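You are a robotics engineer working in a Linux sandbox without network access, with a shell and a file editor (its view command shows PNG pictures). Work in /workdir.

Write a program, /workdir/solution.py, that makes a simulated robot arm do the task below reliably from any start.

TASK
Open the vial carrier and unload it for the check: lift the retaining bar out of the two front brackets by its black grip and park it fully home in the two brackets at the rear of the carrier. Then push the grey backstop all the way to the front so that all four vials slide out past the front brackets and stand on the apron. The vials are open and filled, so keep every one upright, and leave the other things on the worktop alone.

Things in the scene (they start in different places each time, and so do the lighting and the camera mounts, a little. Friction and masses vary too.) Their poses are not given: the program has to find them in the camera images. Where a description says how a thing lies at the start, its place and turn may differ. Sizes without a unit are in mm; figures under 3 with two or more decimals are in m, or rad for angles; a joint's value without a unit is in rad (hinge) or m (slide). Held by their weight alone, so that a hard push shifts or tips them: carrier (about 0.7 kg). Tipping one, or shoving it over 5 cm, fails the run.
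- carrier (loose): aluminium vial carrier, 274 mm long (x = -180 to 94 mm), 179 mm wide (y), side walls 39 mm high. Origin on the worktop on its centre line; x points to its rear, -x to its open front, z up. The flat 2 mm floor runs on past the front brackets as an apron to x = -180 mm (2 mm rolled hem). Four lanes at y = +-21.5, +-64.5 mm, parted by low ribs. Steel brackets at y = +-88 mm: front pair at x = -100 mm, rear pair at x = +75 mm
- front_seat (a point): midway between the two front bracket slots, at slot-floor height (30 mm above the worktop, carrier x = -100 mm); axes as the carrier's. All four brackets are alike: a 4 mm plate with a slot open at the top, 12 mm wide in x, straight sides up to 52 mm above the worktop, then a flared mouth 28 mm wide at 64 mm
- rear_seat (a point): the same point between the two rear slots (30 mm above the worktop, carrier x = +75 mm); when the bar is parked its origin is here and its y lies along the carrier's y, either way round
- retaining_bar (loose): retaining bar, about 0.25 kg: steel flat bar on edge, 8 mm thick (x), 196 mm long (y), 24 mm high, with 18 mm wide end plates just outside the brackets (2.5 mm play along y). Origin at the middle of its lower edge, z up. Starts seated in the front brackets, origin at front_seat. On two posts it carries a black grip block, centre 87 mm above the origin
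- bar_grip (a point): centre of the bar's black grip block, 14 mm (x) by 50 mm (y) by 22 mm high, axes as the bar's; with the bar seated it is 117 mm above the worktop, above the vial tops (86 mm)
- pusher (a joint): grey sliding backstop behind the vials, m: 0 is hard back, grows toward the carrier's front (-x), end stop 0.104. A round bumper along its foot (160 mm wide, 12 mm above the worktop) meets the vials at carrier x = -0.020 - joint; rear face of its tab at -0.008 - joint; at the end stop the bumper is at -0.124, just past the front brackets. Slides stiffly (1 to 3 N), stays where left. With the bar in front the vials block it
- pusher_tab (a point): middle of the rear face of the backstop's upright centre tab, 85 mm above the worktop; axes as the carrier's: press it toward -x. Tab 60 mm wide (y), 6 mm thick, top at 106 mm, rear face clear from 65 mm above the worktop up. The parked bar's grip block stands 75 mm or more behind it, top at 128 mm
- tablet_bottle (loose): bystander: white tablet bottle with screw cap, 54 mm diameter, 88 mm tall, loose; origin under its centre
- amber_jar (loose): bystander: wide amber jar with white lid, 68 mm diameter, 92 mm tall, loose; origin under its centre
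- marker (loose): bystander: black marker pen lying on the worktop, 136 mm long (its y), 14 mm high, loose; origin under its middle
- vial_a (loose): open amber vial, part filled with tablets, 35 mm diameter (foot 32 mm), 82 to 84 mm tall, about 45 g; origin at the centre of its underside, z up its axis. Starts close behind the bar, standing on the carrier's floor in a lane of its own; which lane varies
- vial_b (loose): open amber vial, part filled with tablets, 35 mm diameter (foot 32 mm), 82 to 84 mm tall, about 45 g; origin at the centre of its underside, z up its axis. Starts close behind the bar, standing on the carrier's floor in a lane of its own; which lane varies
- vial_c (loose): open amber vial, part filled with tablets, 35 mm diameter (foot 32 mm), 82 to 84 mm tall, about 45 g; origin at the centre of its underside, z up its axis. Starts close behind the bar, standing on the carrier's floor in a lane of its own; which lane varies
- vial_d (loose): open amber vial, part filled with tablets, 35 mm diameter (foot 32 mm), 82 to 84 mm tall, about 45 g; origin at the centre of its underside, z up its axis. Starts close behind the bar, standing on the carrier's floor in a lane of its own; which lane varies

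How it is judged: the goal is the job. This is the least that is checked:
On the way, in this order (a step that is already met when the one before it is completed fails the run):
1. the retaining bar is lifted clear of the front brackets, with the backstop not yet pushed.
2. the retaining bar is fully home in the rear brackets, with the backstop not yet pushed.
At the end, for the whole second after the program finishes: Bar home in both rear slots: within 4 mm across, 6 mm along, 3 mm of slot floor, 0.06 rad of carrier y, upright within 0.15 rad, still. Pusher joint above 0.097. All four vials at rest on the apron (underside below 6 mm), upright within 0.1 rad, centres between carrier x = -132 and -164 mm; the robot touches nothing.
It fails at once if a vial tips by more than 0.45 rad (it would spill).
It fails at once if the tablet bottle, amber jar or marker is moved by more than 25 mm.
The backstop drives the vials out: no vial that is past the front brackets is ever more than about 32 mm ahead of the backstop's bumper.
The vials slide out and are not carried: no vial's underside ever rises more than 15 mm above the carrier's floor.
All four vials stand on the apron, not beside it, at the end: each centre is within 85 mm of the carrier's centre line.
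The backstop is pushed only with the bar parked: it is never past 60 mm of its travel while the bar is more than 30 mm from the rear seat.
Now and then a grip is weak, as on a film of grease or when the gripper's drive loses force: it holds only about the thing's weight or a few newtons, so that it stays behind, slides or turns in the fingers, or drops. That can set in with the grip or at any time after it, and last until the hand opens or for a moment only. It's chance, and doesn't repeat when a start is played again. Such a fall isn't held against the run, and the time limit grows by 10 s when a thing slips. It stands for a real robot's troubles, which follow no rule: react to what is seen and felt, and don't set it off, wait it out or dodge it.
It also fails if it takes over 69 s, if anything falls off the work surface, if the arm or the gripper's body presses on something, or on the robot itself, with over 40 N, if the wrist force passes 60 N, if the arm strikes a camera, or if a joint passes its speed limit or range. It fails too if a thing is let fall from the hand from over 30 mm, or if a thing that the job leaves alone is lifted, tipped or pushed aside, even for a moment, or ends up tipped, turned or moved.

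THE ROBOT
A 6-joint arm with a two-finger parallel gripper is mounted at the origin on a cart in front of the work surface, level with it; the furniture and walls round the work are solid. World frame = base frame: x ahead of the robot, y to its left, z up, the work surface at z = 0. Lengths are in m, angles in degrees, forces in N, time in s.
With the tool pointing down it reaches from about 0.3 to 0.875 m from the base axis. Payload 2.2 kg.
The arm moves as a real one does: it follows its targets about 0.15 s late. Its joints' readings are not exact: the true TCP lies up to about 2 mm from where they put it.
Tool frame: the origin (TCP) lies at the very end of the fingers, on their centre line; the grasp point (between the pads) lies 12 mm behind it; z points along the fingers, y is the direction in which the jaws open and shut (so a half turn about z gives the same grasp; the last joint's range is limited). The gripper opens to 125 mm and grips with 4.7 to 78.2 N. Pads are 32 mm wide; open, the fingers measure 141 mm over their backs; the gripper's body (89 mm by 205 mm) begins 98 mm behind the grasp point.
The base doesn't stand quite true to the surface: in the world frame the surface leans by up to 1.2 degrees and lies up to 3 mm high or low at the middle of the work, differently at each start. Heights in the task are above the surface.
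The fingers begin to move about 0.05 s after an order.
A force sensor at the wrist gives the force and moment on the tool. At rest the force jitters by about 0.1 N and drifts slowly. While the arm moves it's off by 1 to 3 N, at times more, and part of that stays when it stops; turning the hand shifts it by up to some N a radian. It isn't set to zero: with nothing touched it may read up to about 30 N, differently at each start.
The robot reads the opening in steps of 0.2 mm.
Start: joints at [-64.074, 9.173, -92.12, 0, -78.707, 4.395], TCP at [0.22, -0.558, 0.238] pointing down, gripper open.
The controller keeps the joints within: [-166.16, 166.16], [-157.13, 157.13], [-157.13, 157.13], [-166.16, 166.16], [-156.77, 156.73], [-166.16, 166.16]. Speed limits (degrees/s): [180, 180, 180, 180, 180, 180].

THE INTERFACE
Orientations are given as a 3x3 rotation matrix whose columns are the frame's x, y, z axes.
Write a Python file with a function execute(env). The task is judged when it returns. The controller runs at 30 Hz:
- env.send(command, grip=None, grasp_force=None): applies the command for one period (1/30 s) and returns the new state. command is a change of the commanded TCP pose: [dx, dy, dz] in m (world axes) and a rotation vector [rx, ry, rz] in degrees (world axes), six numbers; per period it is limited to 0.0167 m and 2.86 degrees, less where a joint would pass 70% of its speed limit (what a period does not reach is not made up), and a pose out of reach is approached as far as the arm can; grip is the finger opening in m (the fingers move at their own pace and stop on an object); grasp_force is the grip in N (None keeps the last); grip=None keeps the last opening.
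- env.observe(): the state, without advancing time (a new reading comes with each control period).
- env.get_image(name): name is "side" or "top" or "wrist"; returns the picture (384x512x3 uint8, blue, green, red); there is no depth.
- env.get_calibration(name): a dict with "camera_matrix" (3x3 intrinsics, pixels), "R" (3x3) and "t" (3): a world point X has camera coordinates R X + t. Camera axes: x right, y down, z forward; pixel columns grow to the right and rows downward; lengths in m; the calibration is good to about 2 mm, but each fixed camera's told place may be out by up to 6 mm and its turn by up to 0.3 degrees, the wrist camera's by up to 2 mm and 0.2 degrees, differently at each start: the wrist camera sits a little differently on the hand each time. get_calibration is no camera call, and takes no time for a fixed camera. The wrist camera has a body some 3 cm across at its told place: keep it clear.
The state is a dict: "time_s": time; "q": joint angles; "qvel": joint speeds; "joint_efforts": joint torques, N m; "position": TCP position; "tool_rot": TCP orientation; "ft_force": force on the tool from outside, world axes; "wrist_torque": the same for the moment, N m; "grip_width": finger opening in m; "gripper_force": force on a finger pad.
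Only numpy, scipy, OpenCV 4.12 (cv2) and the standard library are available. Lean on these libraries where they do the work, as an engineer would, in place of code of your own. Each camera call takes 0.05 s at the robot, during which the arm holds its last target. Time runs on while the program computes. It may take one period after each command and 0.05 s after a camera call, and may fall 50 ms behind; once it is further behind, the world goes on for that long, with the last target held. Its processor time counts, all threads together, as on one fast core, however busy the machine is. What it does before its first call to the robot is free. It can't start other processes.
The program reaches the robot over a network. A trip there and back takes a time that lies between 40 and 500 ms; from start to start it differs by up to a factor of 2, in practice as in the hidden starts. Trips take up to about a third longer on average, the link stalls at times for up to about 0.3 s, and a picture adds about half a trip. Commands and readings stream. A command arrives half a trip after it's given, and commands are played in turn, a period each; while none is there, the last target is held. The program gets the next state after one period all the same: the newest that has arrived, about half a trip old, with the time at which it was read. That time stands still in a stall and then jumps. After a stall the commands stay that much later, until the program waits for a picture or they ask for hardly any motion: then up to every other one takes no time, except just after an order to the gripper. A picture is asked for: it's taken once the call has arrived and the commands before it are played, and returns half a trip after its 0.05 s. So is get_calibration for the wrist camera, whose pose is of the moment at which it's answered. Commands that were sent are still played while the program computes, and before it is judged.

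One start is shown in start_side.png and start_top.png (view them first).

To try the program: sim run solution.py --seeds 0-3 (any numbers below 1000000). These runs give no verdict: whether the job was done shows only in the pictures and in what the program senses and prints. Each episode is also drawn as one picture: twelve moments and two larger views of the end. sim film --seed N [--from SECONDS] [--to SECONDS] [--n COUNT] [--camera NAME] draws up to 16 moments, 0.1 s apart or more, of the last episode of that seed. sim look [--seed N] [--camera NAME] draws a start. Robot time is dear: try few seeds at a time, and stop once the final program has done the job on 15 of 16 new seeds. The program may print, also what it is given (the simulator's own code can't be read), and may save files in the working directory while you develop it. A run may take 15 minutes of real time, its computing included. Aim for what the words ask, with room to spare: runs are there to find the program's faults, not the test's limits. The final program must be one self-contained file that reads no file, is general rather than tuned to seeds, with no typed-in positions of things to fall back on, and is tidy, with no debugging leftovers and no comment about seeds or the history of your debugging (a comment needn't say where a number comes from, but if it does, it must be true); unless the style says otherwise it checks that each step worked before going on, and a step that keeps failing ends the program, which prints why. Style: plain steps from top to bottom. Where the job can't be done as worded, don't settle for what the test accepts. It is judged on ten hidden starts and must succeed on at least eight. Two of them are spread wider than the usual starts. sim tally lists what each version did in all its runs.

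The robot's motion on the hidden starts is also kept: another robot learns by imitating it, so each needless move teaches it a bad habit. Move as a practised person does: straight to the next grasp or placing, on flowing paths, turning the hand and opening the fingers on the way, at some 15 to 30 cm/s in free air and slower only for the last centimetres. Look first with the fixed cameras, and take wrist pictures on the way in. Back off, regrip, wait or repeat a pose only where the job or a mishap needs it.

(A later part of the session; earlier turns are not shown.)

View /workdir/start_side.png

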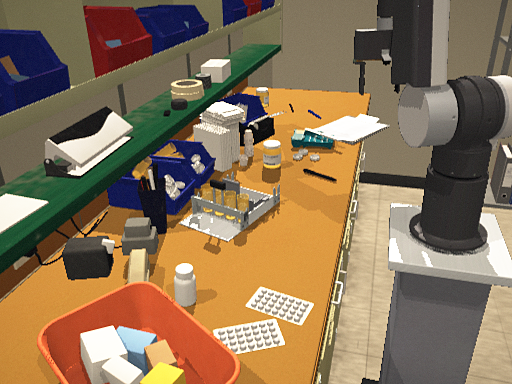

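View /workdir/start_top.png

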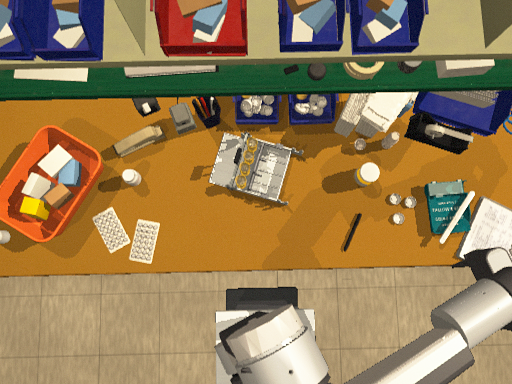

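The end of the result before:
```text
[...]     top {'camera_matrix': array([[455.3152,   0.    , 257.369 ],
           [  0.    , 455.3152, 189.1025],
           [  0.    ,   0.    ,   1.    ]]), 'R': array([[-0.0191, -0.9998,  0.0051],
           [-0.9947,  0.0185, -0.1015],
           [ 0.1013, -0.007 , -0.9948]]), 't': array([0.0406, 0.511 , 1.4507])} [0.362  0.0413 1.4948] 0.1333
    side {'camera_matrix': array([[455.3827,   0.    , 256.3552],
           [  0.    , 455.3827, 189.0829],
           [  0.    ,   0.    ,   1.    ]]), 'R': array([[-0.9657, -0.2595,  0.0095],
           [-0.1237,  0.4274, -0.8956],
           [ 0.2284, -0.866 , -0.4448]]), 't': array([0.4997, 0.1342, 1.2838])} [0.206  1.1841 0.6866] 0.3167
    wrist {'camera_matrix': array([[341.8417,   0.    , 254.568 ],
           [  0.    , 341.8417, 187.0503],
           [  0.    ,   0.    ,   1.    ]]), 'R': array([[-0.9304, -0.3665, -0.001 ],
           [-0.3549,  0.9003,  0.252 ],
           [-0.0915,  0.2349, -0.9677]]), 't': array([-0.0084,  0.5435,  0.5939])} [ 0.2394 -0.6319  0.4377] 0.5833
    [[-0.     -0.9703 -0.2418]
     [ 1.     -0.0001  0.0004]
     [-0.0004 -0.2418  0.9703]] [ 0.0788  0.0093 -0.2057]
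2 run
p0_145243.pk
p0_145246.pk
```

```bash
cd /workdir; python3 -c "
import cv2,numpy as np,pickle,glob
D=pickle.load(open(sorted(glob.glob('d/p0*'))[0],'rb'))
cv2.imwrite('a.png',cv2.resize(D['side'][0],None,fx=3,fy=3,interpolation=cv2.INTER_CUBIC))
cv2.imwrite('b.png',cv2.resize(D['top'][0][40:240,150:400],None,fx=6,fy=6,interpolation=cv2.INTER_CUBIC))
"
```

View /workdir/a.png

View /workdir/b.png

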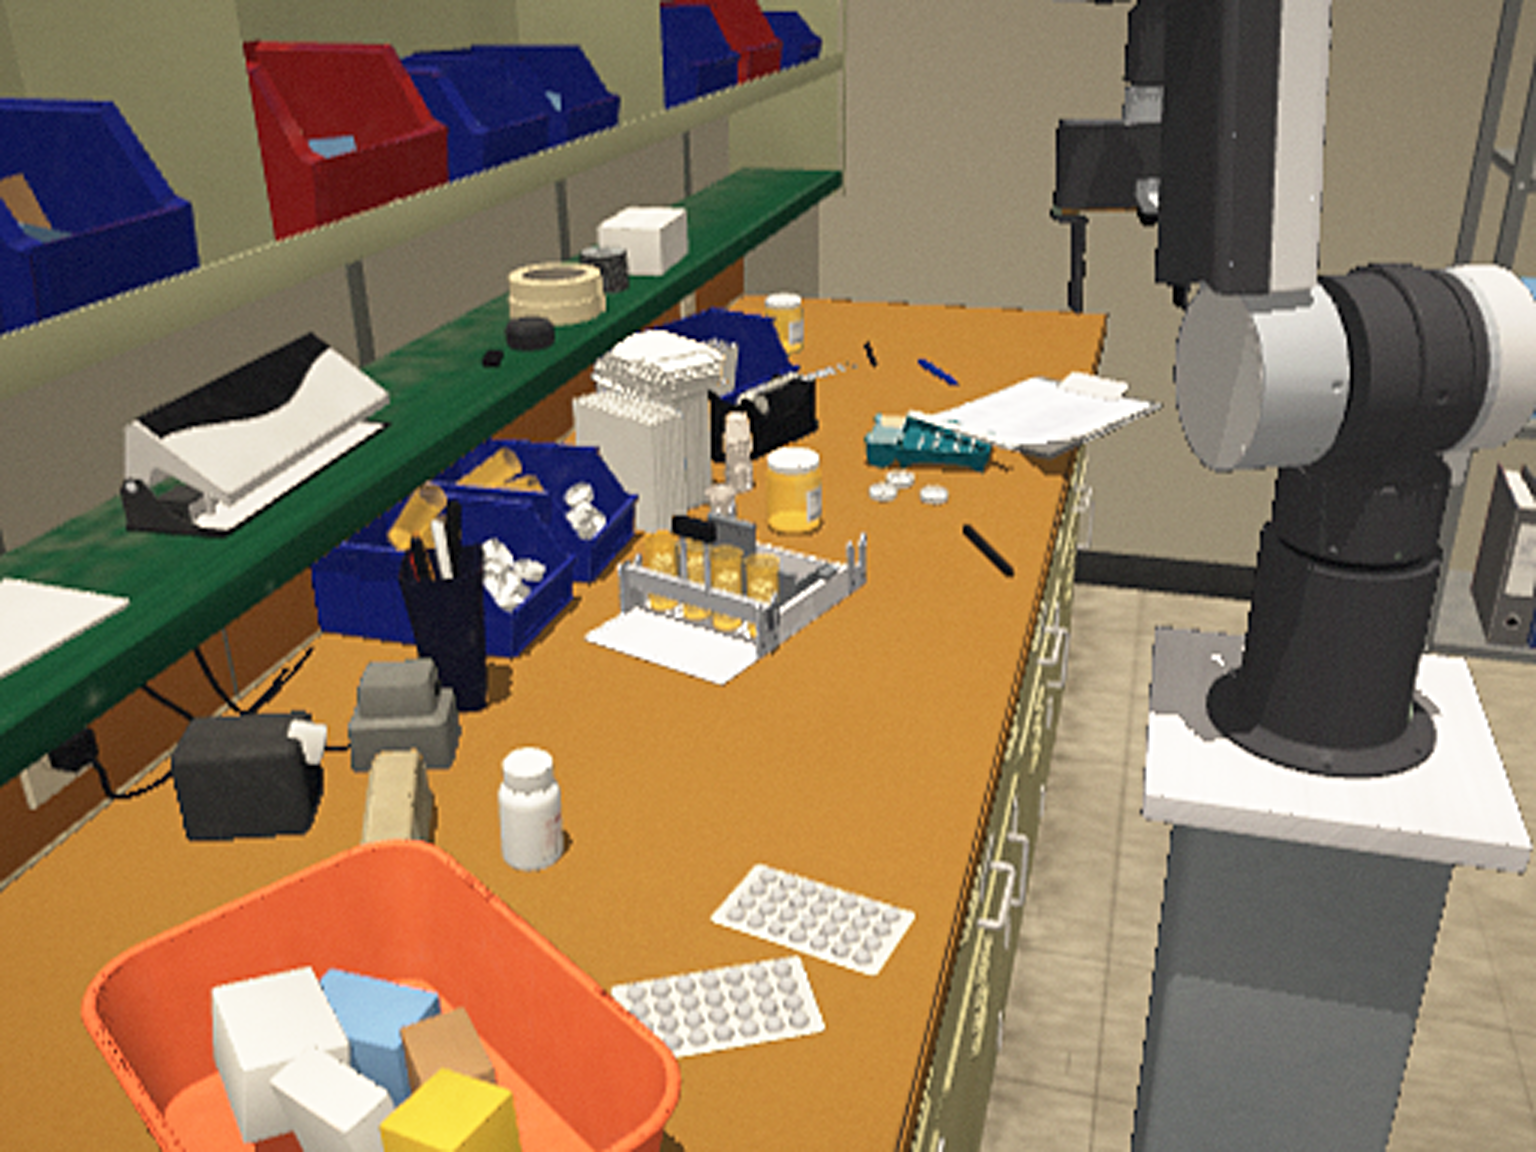

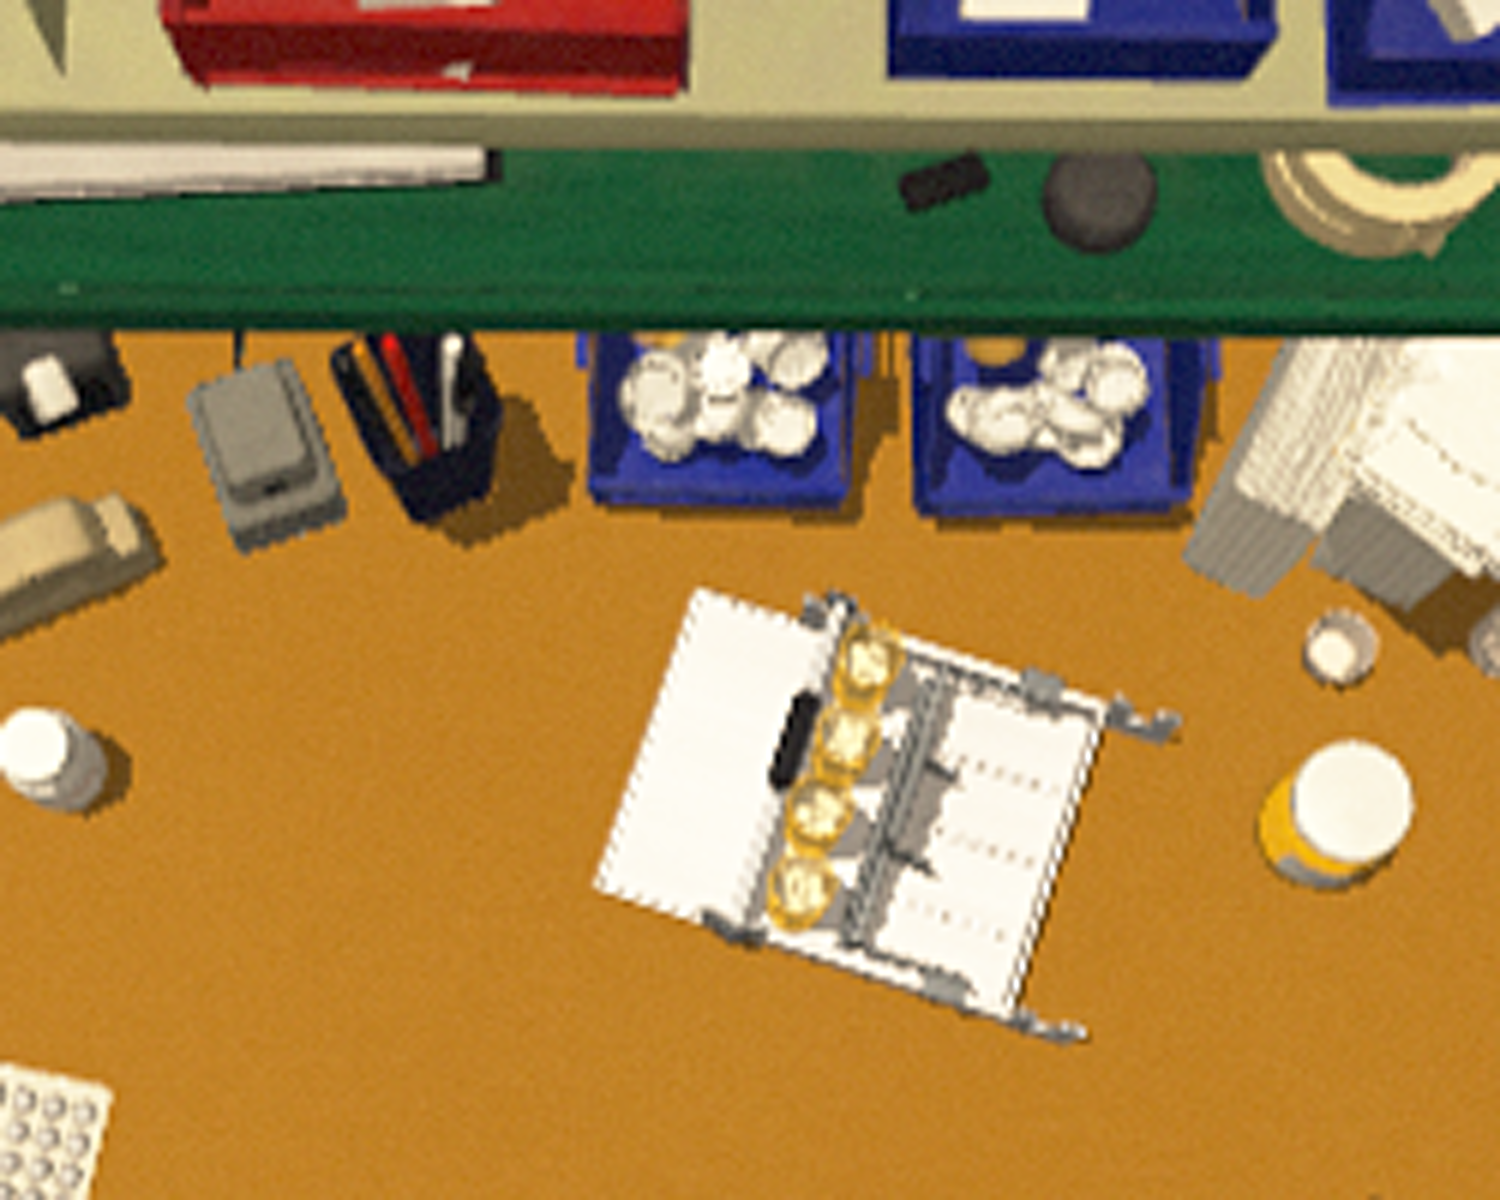

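```bash
cd /workdir; cat > t.py <<'E'
import cv2,numpy as np,pickle,glob
np.set_printoptions(precision=4,suppress=True)
D=pickle.load(open(sorted(glob.glob('d/p0*'))[0],'rb'))
def ray(c,u,v):
    R=c['R'];return -R.T@c['t'],R.T@np.linalg.solve(c['camera_matrix'],[u,v,1])
def pl(c,a,b):
    o,d=ray(c,*a);_,e=ray(c,*b);n=np.cross(d,e);return n,n@o
T,S=D['top'][1],D['side'][1]
for ta,tb,sa,sb in [((150,94.6),(400,95.8),(0,260),(280,62)),((150,63.8),(400,65),(0,132),(280,23))]:
    n1,d1=pl(T,ta,tb);n2,d2=pl(S,sa,sb)
    print(np.linalg.solve([n1,n2,[0,1,0]],[d1,d2,0]))
for p in [(700,590),(597,885),(1105,715),(1012,1015),(720,508)]:
    o,d=ray(T,150+p[0]/6-.5,40+p[1]/6-.5);print(o-d*o[2]/d[2])
E
python3 t.py
```

```text
[0.7988 0.     0.2132]
[0.8024 0.     0.4248]
[0.7253 0.0187 0.    ]
[0.5573 0.0758 0.    ]
[ 0.6537 -0.2076  0.    ]
[ 0.4853 -0.153   0.    ]
[0.7729 0.0073 0.    ]
```

```bash
cd /workdir; cat > p1.py <<'E'
import numpy as np, cv2, pickle, time
from scipy.spatial.transform import Rotation as Rot
def proj(c,X):
    p=(np.asarray(X)@c['R'].T+c['t'])@c['camera_matrix'].T
    return p[...,:2]/p[...,2:]
def coarse(im,c):
    h=0.004
    xs=np.arange(0.25,0.9,h); ys=np.arange(-0.55,0.55,h)
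    X,Y=np.meshgrid(xs,ys)
    uv=proj(c,np.dstack([X,Y,0*X+.005])).astype('f')
    o=cv2.remap(im,uv[...,0],uv[...,1],cv2.INTER_LINEAR).astype('f')
    sat=1-o.min(2)/(o.max(2)+1)
    metal=np.clip((0.55-sat)/0.25,0,1)*(o.max(2)>60)
    orange=(sat>0.6)&(o[...,2]>o[...,1])&(o[...,1]>o[...,0])
    uv=proj(c,np.dstack([X,Y,0*X+.125])).astype('f')
    dark=(cv2.remap(im,uv[...,0],uv[...,1],cv2.INTER_LINEAR).max(2)<60).astype('f')
    g=np.arange(-52,53)*h; U,V=np.meshgrid(g,g); best=(-9,)
    for a in np.radians(np.arange(-180,180,4)):
        x=U*np.cos(a)+V*np.sin(a)-0.065; y=-U*np.sin(a)+V*np.cos(a)
        ins=(x>-.18)&(x<.05)&(abs(y)<.089); ring=(x>-.2)&(x<.07)&(abs(y)<.115)&~ins
        gr=(abs(x+.1)<.007)&(abs(y)<.025)
        s=cv2.filter2D(metal.astype('f'),-1,(ins/ins.sum()-ring/ring.sum()).astype('f'))+.4*cv2.filter2D(dark,-1,(gr/gr.sum()).astype('f'))
        _,m,_,l=cv2.minMaxLoc(s)
        if m>best[0]: best=(m,xs[l[0]]+.065*np.cos(a),ys[l[1]]+.065*np.sin(a),a)
    return best
def execute(env):
    np.set_printoptions(precision=4,suppress=True)
    D={'log':[],'w':[]}
    for n in ['top','side']:
        D[n]=(env.get_image(n),env.get_calibration(n))
    m,x,y,a=coarse(*D['top']); print(m,x,y,np.degrees(a)); D['coarse']=(x,y,a)
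    s=env.observe(); P=np.array(s['position']); R=Rot.from_matrix(s['tool_rot'])
    ex=np.array([np.cos(a),np.sin(a),0]); ey=np.array([-ex[1],ex[0],0]); ez=np.array([0,0,1.])
    Rg=Rot.from_matrix(np.array([ey,ex,-ez]).T); O=np.array([x,y,0])
    def go(p,r,T,grip=None,hold=15):
        nonlocal P,R
        n=int(T*30); u=np.linspace(0,1,n+1); f=np.diff(u**3*(10-15*u+6*u*u)); d=np.r_[p-P,(r*R.inv()).as_rotvec(degrees=True)]
        c=P.copy()
        for k in list(f)+[0]*hold:
            s=env.send(d*k,grip=grip); c=c+d[:3]*k; D['log'].append((c,s))
        P,R=p,r
        im=env.get_image('wrist'); cal=env.get_calibration('wrist'); s=env.observe(); D['w'].append((im,cal,s))
        print(s['time_s'],s['position']-P,(Rot.from_matrix(s['tool_rot'])*R.inv()).as_rotvec(degrees=True),s['ft_force'],s['q'])
    go(O-.03*ex+.24*ez,Rg,3.5,0.06)
    go(O-.07*ex+.18*ez,Rg,1)
    go(O-.1*ex+.14*ez,Rg,1)
    go(O+.075*ex+.2*ez,Rg,1.5)
    pickle.dump(D,open('d/p1_%d.pk'%(time.time()*100%1e7),'wb'))
E
sim run p1.py --seeds 0-3; python3 -c "
import cv2,numpy as np,pickle,glob
Ds=[pickle.load(open(f,'rb')) for f in sorted(glob.glob('d/p1*'))]
cv2.imwrite('m.png',np.vstack([np.hstack([w[0] for w in D['w']]) for D in Ds]))
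cv2.imwrite('a.png',cv2.resize(Ds[0]['w'][1][0],None,fx=3,fy=3,interpolation=cv2.INTER_CUBIC))
"
```

View /workdir/m.png

View /workdir/a.png

```text
seed 0: ran (11.81 s, 0.44 s of it while the program computed)
  peaks (forces smoothed over 0.04 s; joint_speed as a share of its limit): {'wrist_N': 1.01, 'joint_speed': 0.19}
  printed:
    0.9483627080917358 0.5819138953656288 -0.1238186735591846 -108.0
    4.8833 [ 0.0014 -0.0052  0.0057] [-0.2808 -0.5545  0.0218] [ -2.2037   5.761  -12.5017] [ -5.0932   8.5561 -92.0651  -0.2349 -78.8015  12.9294]
    6.5833 [ 0.0014 -0.0053  0.0057] [-0.2819 -0.5591  0.0214] [ -2.0775   5.8964 -12.3179] [ -1.3926  11.5636 -95.1598  -0.2808 -72.7111  16.6682]
    8.2833 [ 0.0013 -0.0054  0.0056] [-0.2775 -0.545   0.0108] [ -2.0491   5.7829 -12.4382] [  1.2954  14.3486 -96.3506  -0.3108 -68.7624  19.3958]
    10.4833 [ 0.0015 -0.005   0.0056] [-0.2652 -0.5547  0.033 ] [ -1.9038   5.8356 -12.2366] [-15.1584   8.9377 -95.9519  -0.115  -74.5057   2.8387]
seed 1: ran (12.2 s, 0.46 s of it while the program computed)
  peaks (forces smoothed over 0.04 s; joint_speed as a share of its limit): {'wrist_N': 1.06, 'joint_speed': 0.33}
  printed:
    1.0027806758880615 0.5424941245412903 0.16757838699055477 -64.0
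    5.05 [ 0.0017 -0.0051  0.0056] [ 0.1941 -0.5858  0.0343] [ 1.5072 -0.1472 -3.0118] [ 24.3537   3.3052 -97.7155  -0.0659 -78.3656  -1.6677]
    6.825 [ 0.0017 -0.0052  0.0057] [ 0.1892 -0.5906  0.0324] [ 1.6014 -0.0464 -2.86  ] [  28.4729    5.0098 -102.4344   -0.121   -71.9464    2.4774]
    8.5917 [ 0.0016 -0.0051  0.0056] [ 0.1944 -0.5791  0.0305] [ 1.7654 -0.1143 -2.9018] [  31.5661    6.9156 -104.8506   -0.1486  -67.6387    5.5914]
    10.8583 [ 0.0016 -0.005   0.0056] [ 0.203  -0.576   0.0399] [ 1.8175  0.0649 -3.0421] [ 13.838    7.5444 -97.4825   0.0618 -74.3653 -12.2183]
seed 2: ran (11.98 s, 0.38 s of it while the program computed)
  peaks (forces smoothed over 0.04 s; joint_speed as a share of its limit): {'wrist_N': 1.15, 'joint_speed': 0.21}
  printed:
    0.8976251482963562 0.5302750767860218 -0.08506922220793935 -104.0
    4.925 [ 0.0016 -0.0057  0.0094] [-0.2994 -0.9028  0.0215] [ -0.372   -1.1581 -10.6432] [  -1.4712   -0.0929 -100.8097   -0.2818  -78.3731   12.562 ]
    6.6667 [ 0.0017 -0.0058  0.0095] [-0.3041 -0.9134  0.0224] [ -0.6132  -1.2251 -10.8806] [   2.654     2.9544 -104.2143   -0.3638  -71.9332   16.7417]
    8.4083 [ 0.0017 -0.0058  0.0094] [-0.2982 -0.9115  0.0155] [ -0.2771  -1.1445 -10.6085] [   5.6483    5.8549 -105.6114   -0.4177  -67.6565   19.7886]
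    10.65 [ 0.0016 -0.0055  0.0093] [-0.2835 -0.899   0.0333] [ -0.3733  -1.0663 -10.9786] [ -12.6919    0.6864 -104.3335   -0.0819  -74.0409    1.2966]
seed 3: ran (11.89 s, 0.4 s of it while the program computed)
  peaks (forces smoothed over 0.04 s; joint_speed as a share of its limit): {'wrist_N': 1.1, 'joint_speed': 0.19}
  printed:
    0.8164861798286438 0.5972871315483508 -0.12601250394579314 -80.0
    4.8917 [-0.0006 -0.0013  0.004 ] [-0.0442 -0.4126  0.0142] [1.576  0.0835 0.1292] [ -4.9839   8.5489 -92.2232  -0.0083 -78.8129 -14.9965]
    6.6083 [-0.0006 -0.0013  0.0041] [-0.0459 -0.4172  0.0091] [1.5777 0.1336 0.3092] [ -1.1966   8.9458 -98.2934  -0.039  -72.3428 -11.194 ]
    8.3333 [-0.0006 -0.0013  0.004 ] [-0.0396 -0.4153  0.0083] [ 1.7362 -0.0937  0.0672] [   1.7297    9.8548 -101.7387   -0.0562  -67.9926   -8.2577]
    10.5583 [-0.0006 -0.0011  0.004 ] [-0.0255 -0.4107  0.0219] [1.4686 0.2259 0.1483] [-14.182   15.6826 -88.2605   0.0785 -75.6526 -24.2231]
seed 0 drawn, picture: /workdir/pics/film_6_0.png
seed 1 drawn, picture: /workdir/pics/film_6_1.png
seed 2 drawn, picture: /workdir/pics/film_6_2.png
seed 3 drawn, picture: /workdir/pics/film_6_3.png
4 run
```

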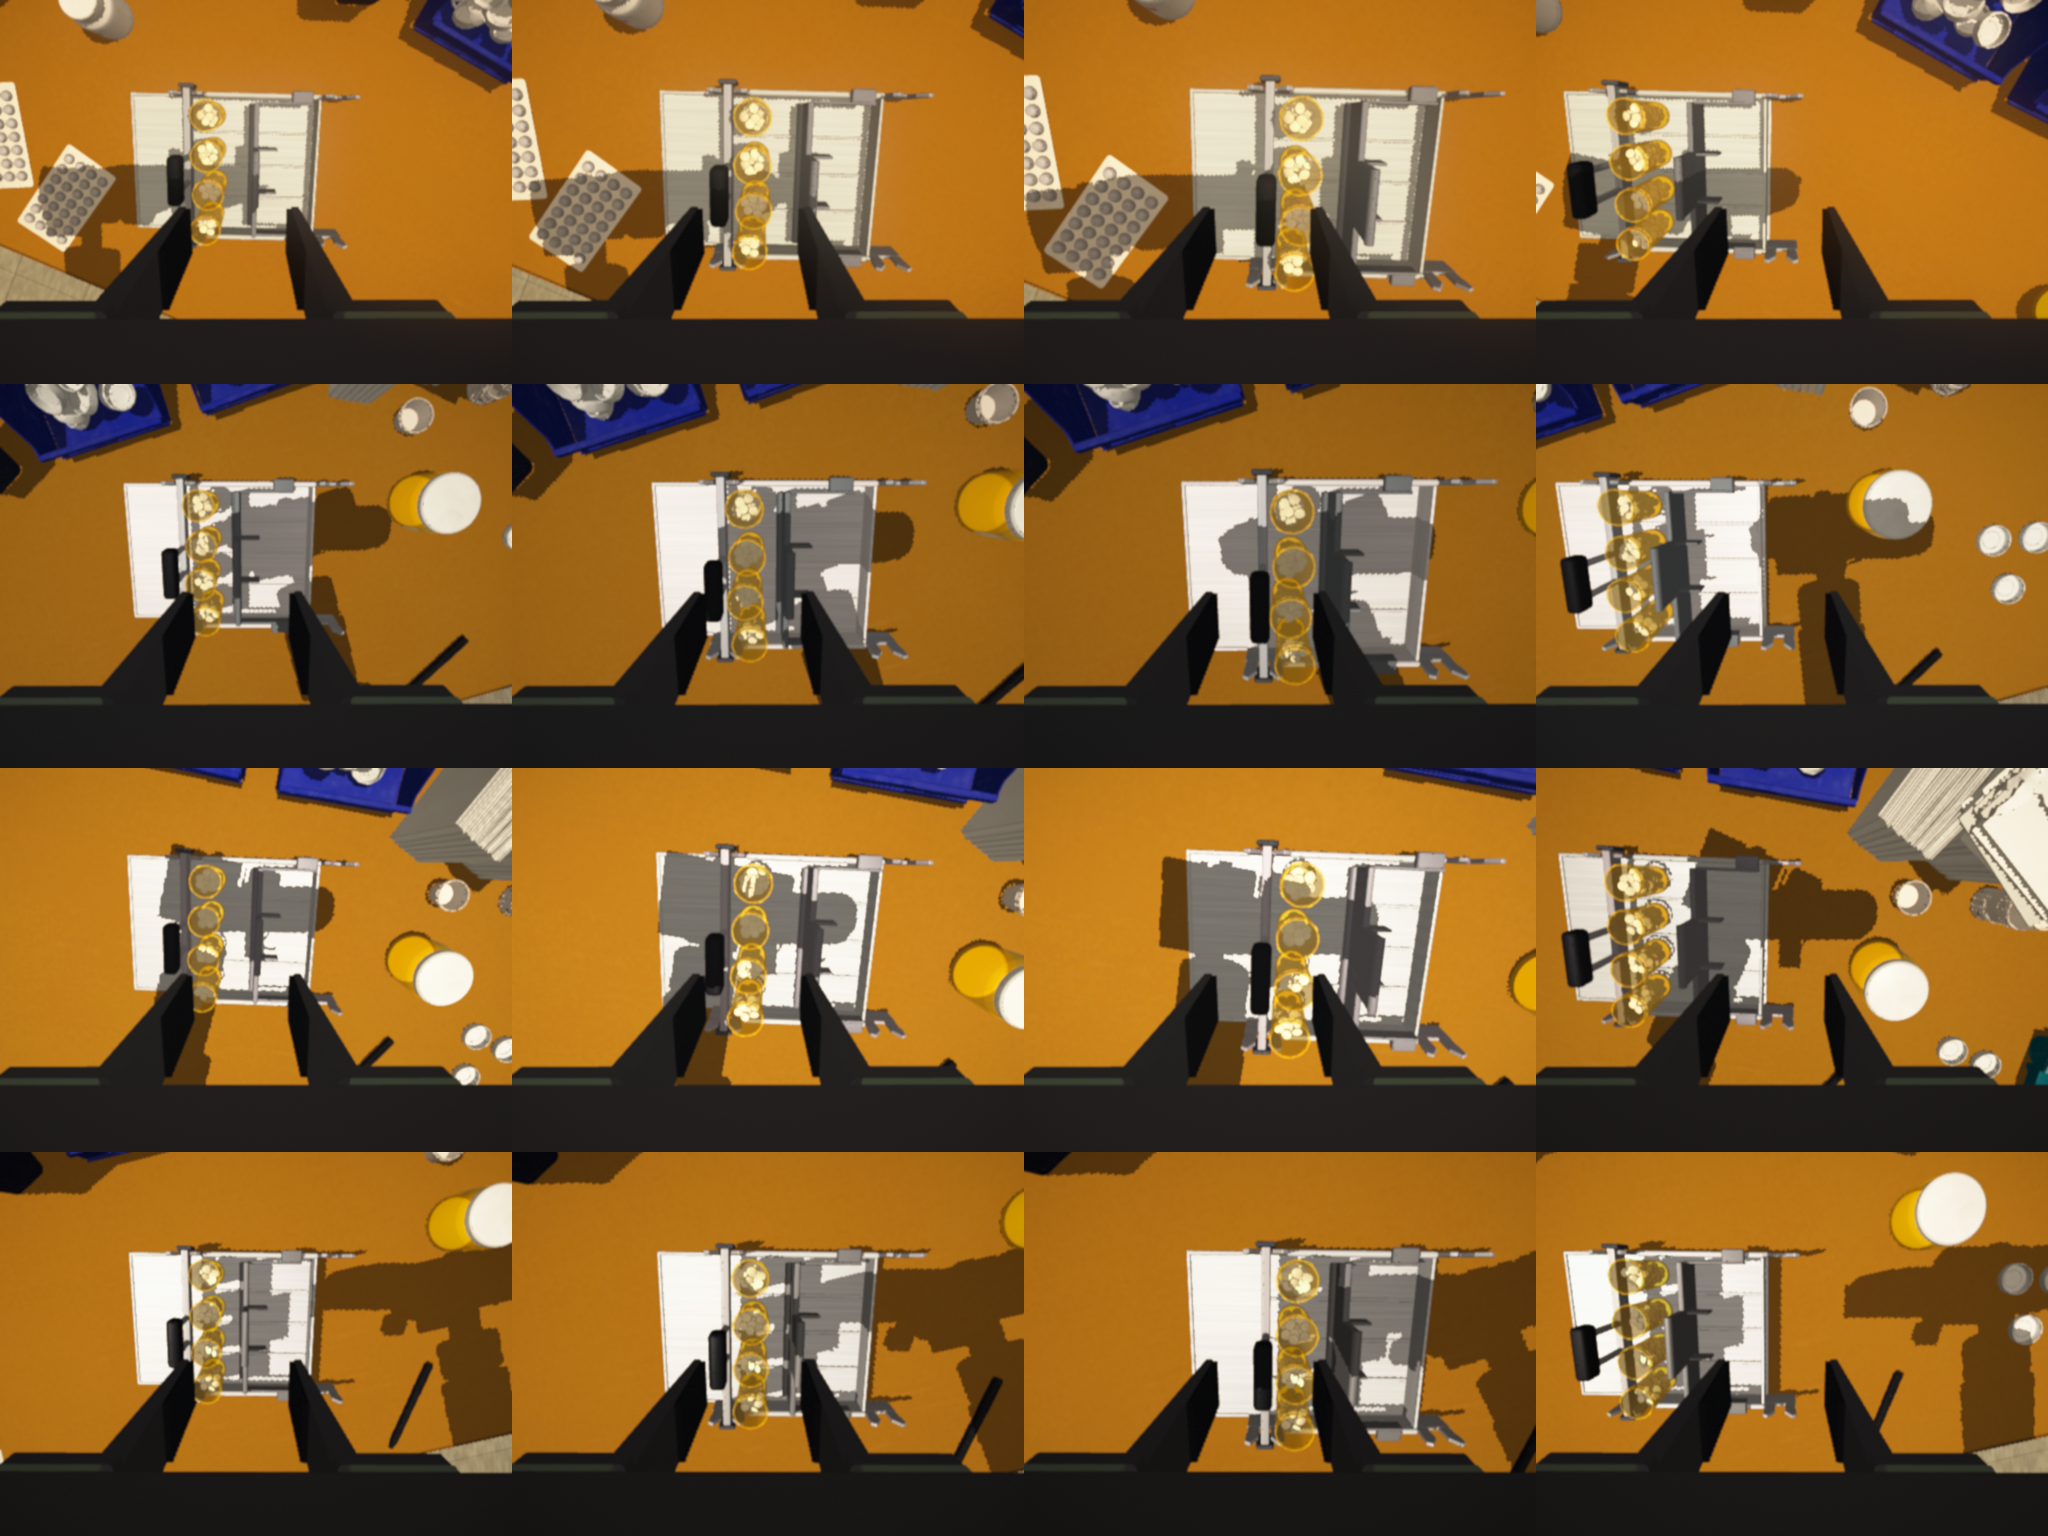

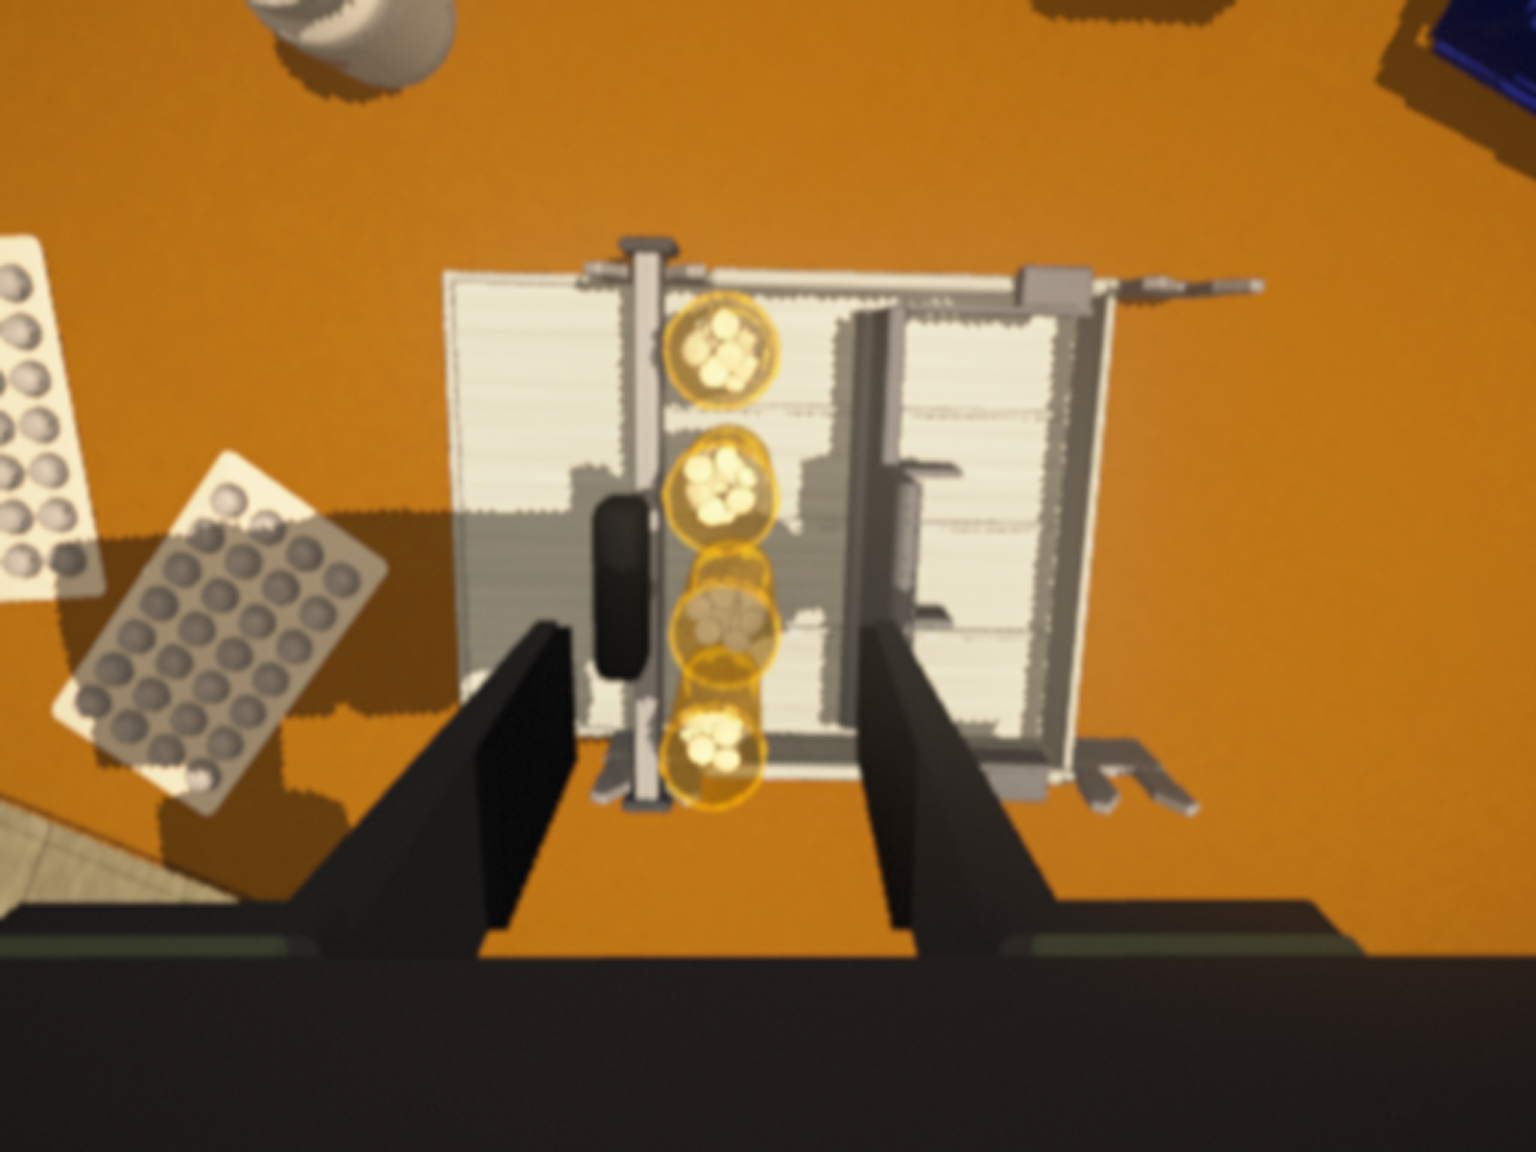

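```bash
cd /workdir; cat > t.py <<'E'
import cv2,numpy as np,pickle,glob
np.set_printoptions(precision=2,suppress=True,linewidth=200)
Ds=[pickle.load(open(f,'rb')) for f in sorted(glob.glob('d/p1*'))]
for D in Ds[1:3]:
  print(D['coarse'])
  for i,(c,s) in enumerate(D['log']):
    if i<14 or i%5==0 and i<215: print(i,round(s['time_s'],3),c*1000,(s['position']-c)*1000,s['ft_force'],round(s['grip_width']*1000,1))
E
python3 t.py
```

View /workdir/pics/film_6_0.png

```text
(np.float64(0.5819138953656288), np.float64(-0.1238186735591846), np.float64(-1.8849555921538759))
0 0.725 [ 218.81 -552.94  232.83] [-0.01 -0.03  0.01] [  3.67   7.12 -12.31] 125.1
1 0.758 [ 218.83 -552.91  232.83] [-0.02 -0.05  0.01] [  3.6    7.24 -12.19] 125.1
2 0.792 [ 218.89 -552.84  232.83] [-0.08 -0.14  0.02] [  3.72   7.3  -12.3 ] 125.1
3 0.825 [ 219.   -552.7   232.83] [-0.21 -0.27  0.02] [  3.57   7.18 -12.3 ] 123.1
4 0.858 [ 219.18 -552.48  232.83] [-0.4  -0.47  0.01] [  3.66   6.98 -12.21] 117.4
5 0.892 [ 219.45 -552.16  232.84] [-0.64 -0.78 -0.  ] [  3.74   7.11 -12.16] 109.9
6 0.925 [ 219.81 -551.72  232.84] [-0.99 -1.24  0.  ] [  3.7    7.17 -12.44] 101.7
7 0.958 [ 220.27 -551.14  232.85] [-1.48 -1.79  0.05] [  3.46   7.19 -12.21] 93.0
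8 0.992 [ 220.86 -550.42  232.87] [-2.08 -2.54  0.13] [  3.72   7.32 -12.4 ] 83.9
9 1.025 [ 221.58 -549.53  232.88] [-2.73 -3.47  0.33] [  4.25   7.42 -12.55] 74.9
10 1.058 [ 222.45 -548.47  232.9 ] [-3.61 -4.58  0.59] [  3.22   7.34 -12.56] 67.4
11 1.092 [ 223.46 -547.23  232.92] [-4.39 -5.85  0.96] [  3.25   7.36 -12.54] 63.6
12 1.125 [ 224.63 -545.79  232.94] [-5.01 -7.33  1.51] [  3.33   7.27 -12.6 ] 61.9
13 1.158 [ 225.97 -544.15  232.96] [-5.62 -8.84  2.17] [  3.62   7.07 -12.48] 60.9
15 1.225 [ 229.16 -540.22  233.03] [ -6.85 -12.2    3.67] [  3.6    7.24 -12.63] 60.3
20 1.392 [ 240.38 -526.43  233.24] [-10.79 -20.5    6.1 ] [  3.18   7.56 -12.49] 60.1
25 1.558 [ 256.43 -506.71  233.55] [-16.3  -26.94   5.46] [  2.28   7.48 -12.15] 60.1
30 1.725 [ 277.21 -481.16  233.95] [-21.66 -33.8    5.47] [  3.35   7.86 -12.79] 60.1
35 1.892 [ 302.29 -450.34  234.43] [-26.66 -40.1    5.48] [  3.78   7.14 -12.02] 60.1
40 2.058 [ 330.94 -415.13  234.99] [-30.94 -45.51   5.62] [  2.45   7.25 -12.13] 60.1
45 2.225 [ 362.21 -376.69  235.59] [-34.14 -49.61   5.77] [  0.82   6.73 -11.78] 60.1
50 2.392 [ 395.03 -336.37  236.22] [-36.07 -52.2    5.87] [  0.64   6.23 -13.15] 60.1
55 2.558 [ 428.2  -295.6   236.86] [-36.64 -53.16   5.98] [  0.52   7.16 -11.52] 60.1
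60 2.725 [ 460.54 -255.85  237.48] [-36.47 -51.86   5.63] [  1.37   8.22 -14.25] 60.1
65 2.892 [ 490.89 -218.55  238.07] [-35.1  -48.83   5.22] [ -0.04   5.3  -11.45] 60.1
70 3.058 [ 518.21 -184.97  238.59] [-31.88 -44.64   5.23] [ -0.31   7.01 -10.71] 60.1
75 3.225 [ 541.64 -156.17  239.05] [-27.44 -39.17   5.14] [ -0.99   5.19 -12.08] 60.1
80 3.392 [ 560.57 -132.91  239.41] [-21.89 -32.71   5.08] [ -1.95   6.05 -11.87] 60.1
85 3.558 [ 574.68 -115.58  239.68] [-16.52 -25.71   5.06] [ -0.78   5.1  -13.02] 60.1
90 3.725 [ 584.03 -104.08  239.86] [-10.69 -19.59   5.22] [ -2.57   6.14 -12.24] 60.1
95 3.892 [589.13 -97.81 239.96] [ -5.6  -13.75   5.25] [ -1.44   6.2  -13.06] 60.1
100 4.058 [590.99 -95.53 240.  ] [-1.61 -8.98  5.44] [ -1.79   5.9  -11.8 ] 60.1
105 4.225 [591.18 -95.29 240.  ] [ 0.63 -6.25  5.59] [ -1.86   5.58 -12.38] 60.1
110 4.392 [591.18 -95.29 240.  ] [ 1.19 -5.61  5.68] [ -2.15   5.79 -12.56] 60.1
115 4.558 [591.18 -95.29 240.  ] [ 1.29 -5.44  5.71] [ -1.94   5.95 -12.58] 60.1
120 4.917 [591.19 -95.27 239.98] [ 1.4  -5.25  5.69] [ -2.02   5.88 -12.43] 60.1
125 5.083 [591.9  -93.08 236.52] [ 0.67 -7.39  9.11] [ -2.16   5.63 -12.53] 60.1
130 5.25 [594.42 -85.34 224.3 ] [ -0.34 -13.49  20.  ] [ -2.03   4.31 -11.33] 60.1
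135 5.417 [598.14 -73.9  206.26] [ -2.08 -17.95  26.39] [ -2.58   6.11 -13.1 ] 60.1
140 5.583 [601.53 -63.45 189.78] [ -2.6  -17.26  24.87] [ -2.64   5.78 -11.67] 60.1
145 5.75 [603.31 -57.98 181.15] [ -1.35 -11.98  16.55] [ -1.83   5.46 -12.3 ] 60.1
150 5.917 [603.55 -57.24 180.  ] [ 0.49 -6.68  8.12] [ -1.65   5.85 -12.47] 60.1
155 6.083 [603.55 -57.24 180.  ] [ 1.51 -5.54  6.33] [ -2.03   6.11 -12.54] 60.1
160 6.25 [603.55 -57.24 180.  ] [ 1.64 -5.53  6.19] [ -2.24   5.84 -12.4 ] 60.1
165 6.617 [603.55 -57.23 179.99] [ 1.48 -5.29  5.76] [ -2.1    6.04 -12.38] 60.1
170 6.783 [604.08 -55.59 177.68] [ 0.9  -6.85  7.98] [ -2.22   5.87 -12.28] 60.1
175 6.95 [605.97 -49.78 169.54] [ -0.21 -11.36  14.36] [ -2.37   5.61 -11.61] 60.1
180 7.117 [608.76 -41.2  157.51] [ -1.45 -14.74  18.98] [ -2.49   6.08 -11.48] 60.1
185 7.283 [611.3  -33.37 146.52] [ -1.67 -14.3   18.29] [ -1.92   5.69 -12.66] 60.1
190 7.45 [612.64 -29.26 140.77] [ -0.68 -10.34  12.84] [ -2.32   6.79 -12.57] 60.1
195 7.617 [612.82 -28.71 140.  ] [ 0.69 -6.22  7.21] [ -2.09   6.09 -12.85] 60.1
200 7.783 [612.82 -28.71 140.  ] [ 1.48 -5.38  6.08] [ -1.87   6.07 -12.66] 60.1
205 7.95 [612.82 -28.71 140.  ] [ 1.65 -5.38  6.08] [ -1.95   5.95 -12.43] 60.1
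210 8.317 [612.81 -28.73 140.01] [ 1.35 -5.22  5.59] [ -2.05   5.91 -12.27] 60.1
(np.float64(0.5972871315483508), np.float64(-0.12601250394579314), np.float64(-1.3962634015954636))
0 0.7 [ 220.85 -556.91  234.48] [ 0.01 -0.02  0.02] [ 3.28 -0.18  0.47] 125.1
1 0.733 [ 220.87 -556.88  234.48] [-0.03 -0.03 -0.  ] [ 3.32 -0.1   0.23] 125.1
2 0.767 [ 220.93 -556.81  234.48] [-0.06 -0.11  0.02] [ 3.35 -0.19  0.27] 125.1
3 0.8 [ 221.04 -556.67  234.48] [-0.19 -0.23 -0.  ] [ 3.35 -0.13  0.26] 123.9
4 0.833 [ 221.22 -556.45  234.48] [-0.38 -0.47  0.  ] [3.35 0.03 0.25] 119.0
5 0.867 [ 221.48 -556.13  234.49] [-0.61 -0.77 -0.01] [ 3.4  -0.03  0.3 ] 111.9
6 0.9 [ 221.84 -555.68  234.49] [-0.99 -1.24  0.02] [3.25 0.01 0.39] 103.8
7 0.933 [ 222.31 -555.1   234.5 ] [-1.47 -1.81 -0.01] [ 3.33 -0.09  0.42] 95.2
8 0.967 [ 222.9  -554.37  234.51] [-2.06 -2.56  0.  ] [ 3.41 -0.2   0.26] 86.3
9 1.0 [ 223.62 -553.48  234.52] [-2.77 -3.39  0.05] [ 3.31 -0.23 -0.19] 77.0
10 1.033 [ 224.47 -552.42  234.53] [-3.66 -4.42  0.41] [ 2.9   0.25 -0.85] 68.8
11 1.067 [ 225.48 -551.16  234.54] [-4.48 -5.77  1.16] [ 3.07  0.03 -0.61] 64.4
12 1.1 [ 226.65 -549.72  234.56] [-5.21 -7.35  2.11] [ 3.47 -0.53  0.17] 62.3
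13 1.133 [ 227.98 -548.07  234.58] [-6.03 -8.67  2.98] [ 3.23 -0.22  0.29] 61.1
15 1.2 [ 231.16 -544.12  234.63] [ -7.9  -10.89   3.7 ] [ 3.09 -0.7   0.17] 60.3
20 1.367 [ 242.35 -530.24  234.8 ] [-13.66 -17.37   3.71] [ 2.45 -0.97  1.5 ] 60.1
25 1.533 [ 258.35 -510.4   235.03] [-19.54 -24.78   3.84] [ 2.66 -1.58 -0.08] 60.1
30 1.7 [ 279.07 -484.7   235.34] [-25.42 -32.21   3.9 ] [ 3.56 -0.25  1.68] 60.1
35 1.867 [ 304.07 -453.69  235.71] [-30.87 -39.1    3.91] [ 3.21 -1.07 -0.46] 60.1
40 2.033 [ 332.63 -418.27  236.14] [-35.56 -45.13   4.08] [0.89 0.29 0.99] 60.1
45 2.2 [ 363.81 -379.59  236.6 ] [-39.15 -49.72   4.26] [2.86 0.33 0.01] 60.1
50 2.367 [ 396.53 -339.02  237.09] [-41.3  -52.68   4.38] [3.32 1.52 0.53] 60.1
55 2.533 [ 429.6  -298.    237.58] [-41.94 -53.81   4.45] [ 1.98 -0.59  1.45] 60.1
60 2.7 [ 461.83 -258.01  238.06] [-41.36 -52.78   4.29] [ 4.1   0.37 -1.49] 60.1
65 2.867 [ 492.09 -220.49  238.51] [-40.24 -49.35   3.68] [ 2.6  -0.23 -0.68] 60.1
70 3.033 [ 519.33 -186.7   238.92] [-36.74 -44.84   3.7 ] [ 1.43 -0.58 -0.62] 60.1
75 3.2 [ 542.69 -157.73  239.27] [-31.99 -38.91   3.63] [ 1.59 -0.14 -0.22] 60.1
80 3.367 [ 561.56 -134.32  239.55] [-26.09 -31.92   3.53] [ 1.1  -0.51 -0.71] 60.1
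85 3.533 [ 575.62 -116.88  239.76] [-20.25 -24.18   3.45] [ 1.25  1.58 -0.05] 60.1
90 3.7 [ 584.94 -105.32  239.89] [-13.96 -17.17   3.58] [2.62 0.59 0.24] 60.1
95 3.867 [590.03 -99.01 239.97] [ -8.41 -10.82   3.63] [ 1.56  0.83 -0.07] 60.1
100 4.033 [591.88 -96.71 240.  ] [-4.05 -5.54  3.76] [ 2.13 -0.27  0.21] 60.1
105 4.2 [592.08 -96.47 240.  ] [-1.51 -2.47  3.94] [2.35 0.06 0.03] 60.1
110 4.367 [592.08 -96.47 240.  ] [-0.87 -1.67  4.03] [ 1.48 -0.15  0.24] 60.1
115 4.533 [592.08 -96.47 240.  ] [-0.73 -1.5   4.09] [ 1.2  -0.09  0.27] 60.1
120 4.925 [592.08 -96.45 239.98] [-0.63 -1.29  4.03] [1.42 0.1  0.09] 60.1
125 5.092 [591.68 -94.19 236.52] [-0.24 -3.55  7.49] [ 1.39 -0.22  0.27] 60.1
130 5.258 [590.26 -86.16 224.3 ] [  1.9  -10.06  18.75] [ 2.28 -0.98  1.42] 60.1
135 5.425 [588.17 -74.32 206.26] [  2.11 -14.93  25.02] [ 1.52 -0.15  0.87] 60.1
140 5.592 [586.26 -63.5  189.78] [  1.75 -14.38  24.53] [ 1.73 -0.07  0.04] 60.1
145 5.758 [585.27 -57.83 181.15] [ 0.38 -8.78 15.97] [1.65 0.35 0.41] 60.1
150 5.925 [585.13 -57.08 180.  ] [-0.62 -2.86  6.93] [ 0.74  0.93 -0.43] 60.1
155 6.092 [585.13 -57.08 180.  ] [-0.35 -1.56  4.72] [1.49 0.04 0.16] 60.1
160 6.258 [585.13 -57.08 180.  ] [-0.32 -1.54  4.46] [1.65 0.26 0.29] 60.1
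165 6.642 [585.13 -57.07 179.99] [-0.61 -1.36  4.02] [1.48 0.19 0.34] 60.1
170 6.808 [584.83 -55.36 177.68] [-0.31 -3.    6.32] [1.68 0.27 0.58] 60.1
175 6.975 [583.77 -49.35 169.54] [ 0.82 -7.76 12.84] [1.75 0.06 0.45] 60.1
180 7.142 [582.2  -40.46 157.51] [  1.44 -11.84  18.23] [ 2.38 -0.25 -0.54] 60.1
185 7.308 [580.77 -32.35 146.52] [  1.16 -11.57  17.99] [ 1.34 -0.74 -0.21] 60.1
190 7.475 [580.02 -28.1  140.77] [ 0.18 -7.33 12.33] [2.14 0.62 0.21] 60.1
195 7.642 [579.92 -27.53 140.  ] [-0.62 -2.63  6.08] [ 1.31  0.07 -0.01] 60.1
200 7.808 [579.92 -27.53 140.  ] [-0.44 -1.34  4.46] [ 1.31 -0.31  0.24] 60.1
205 7.975 [579.92 -27.53 140.  ] [-0.36 -1.33  4.33] [ 1.56  0.16 -0.02] 60.1
210 8.367 [579.93 -27.55 140.01] [-0.62 -1.22  3.98] [ 1.47 -0.19  0.2 ] 60.1
```

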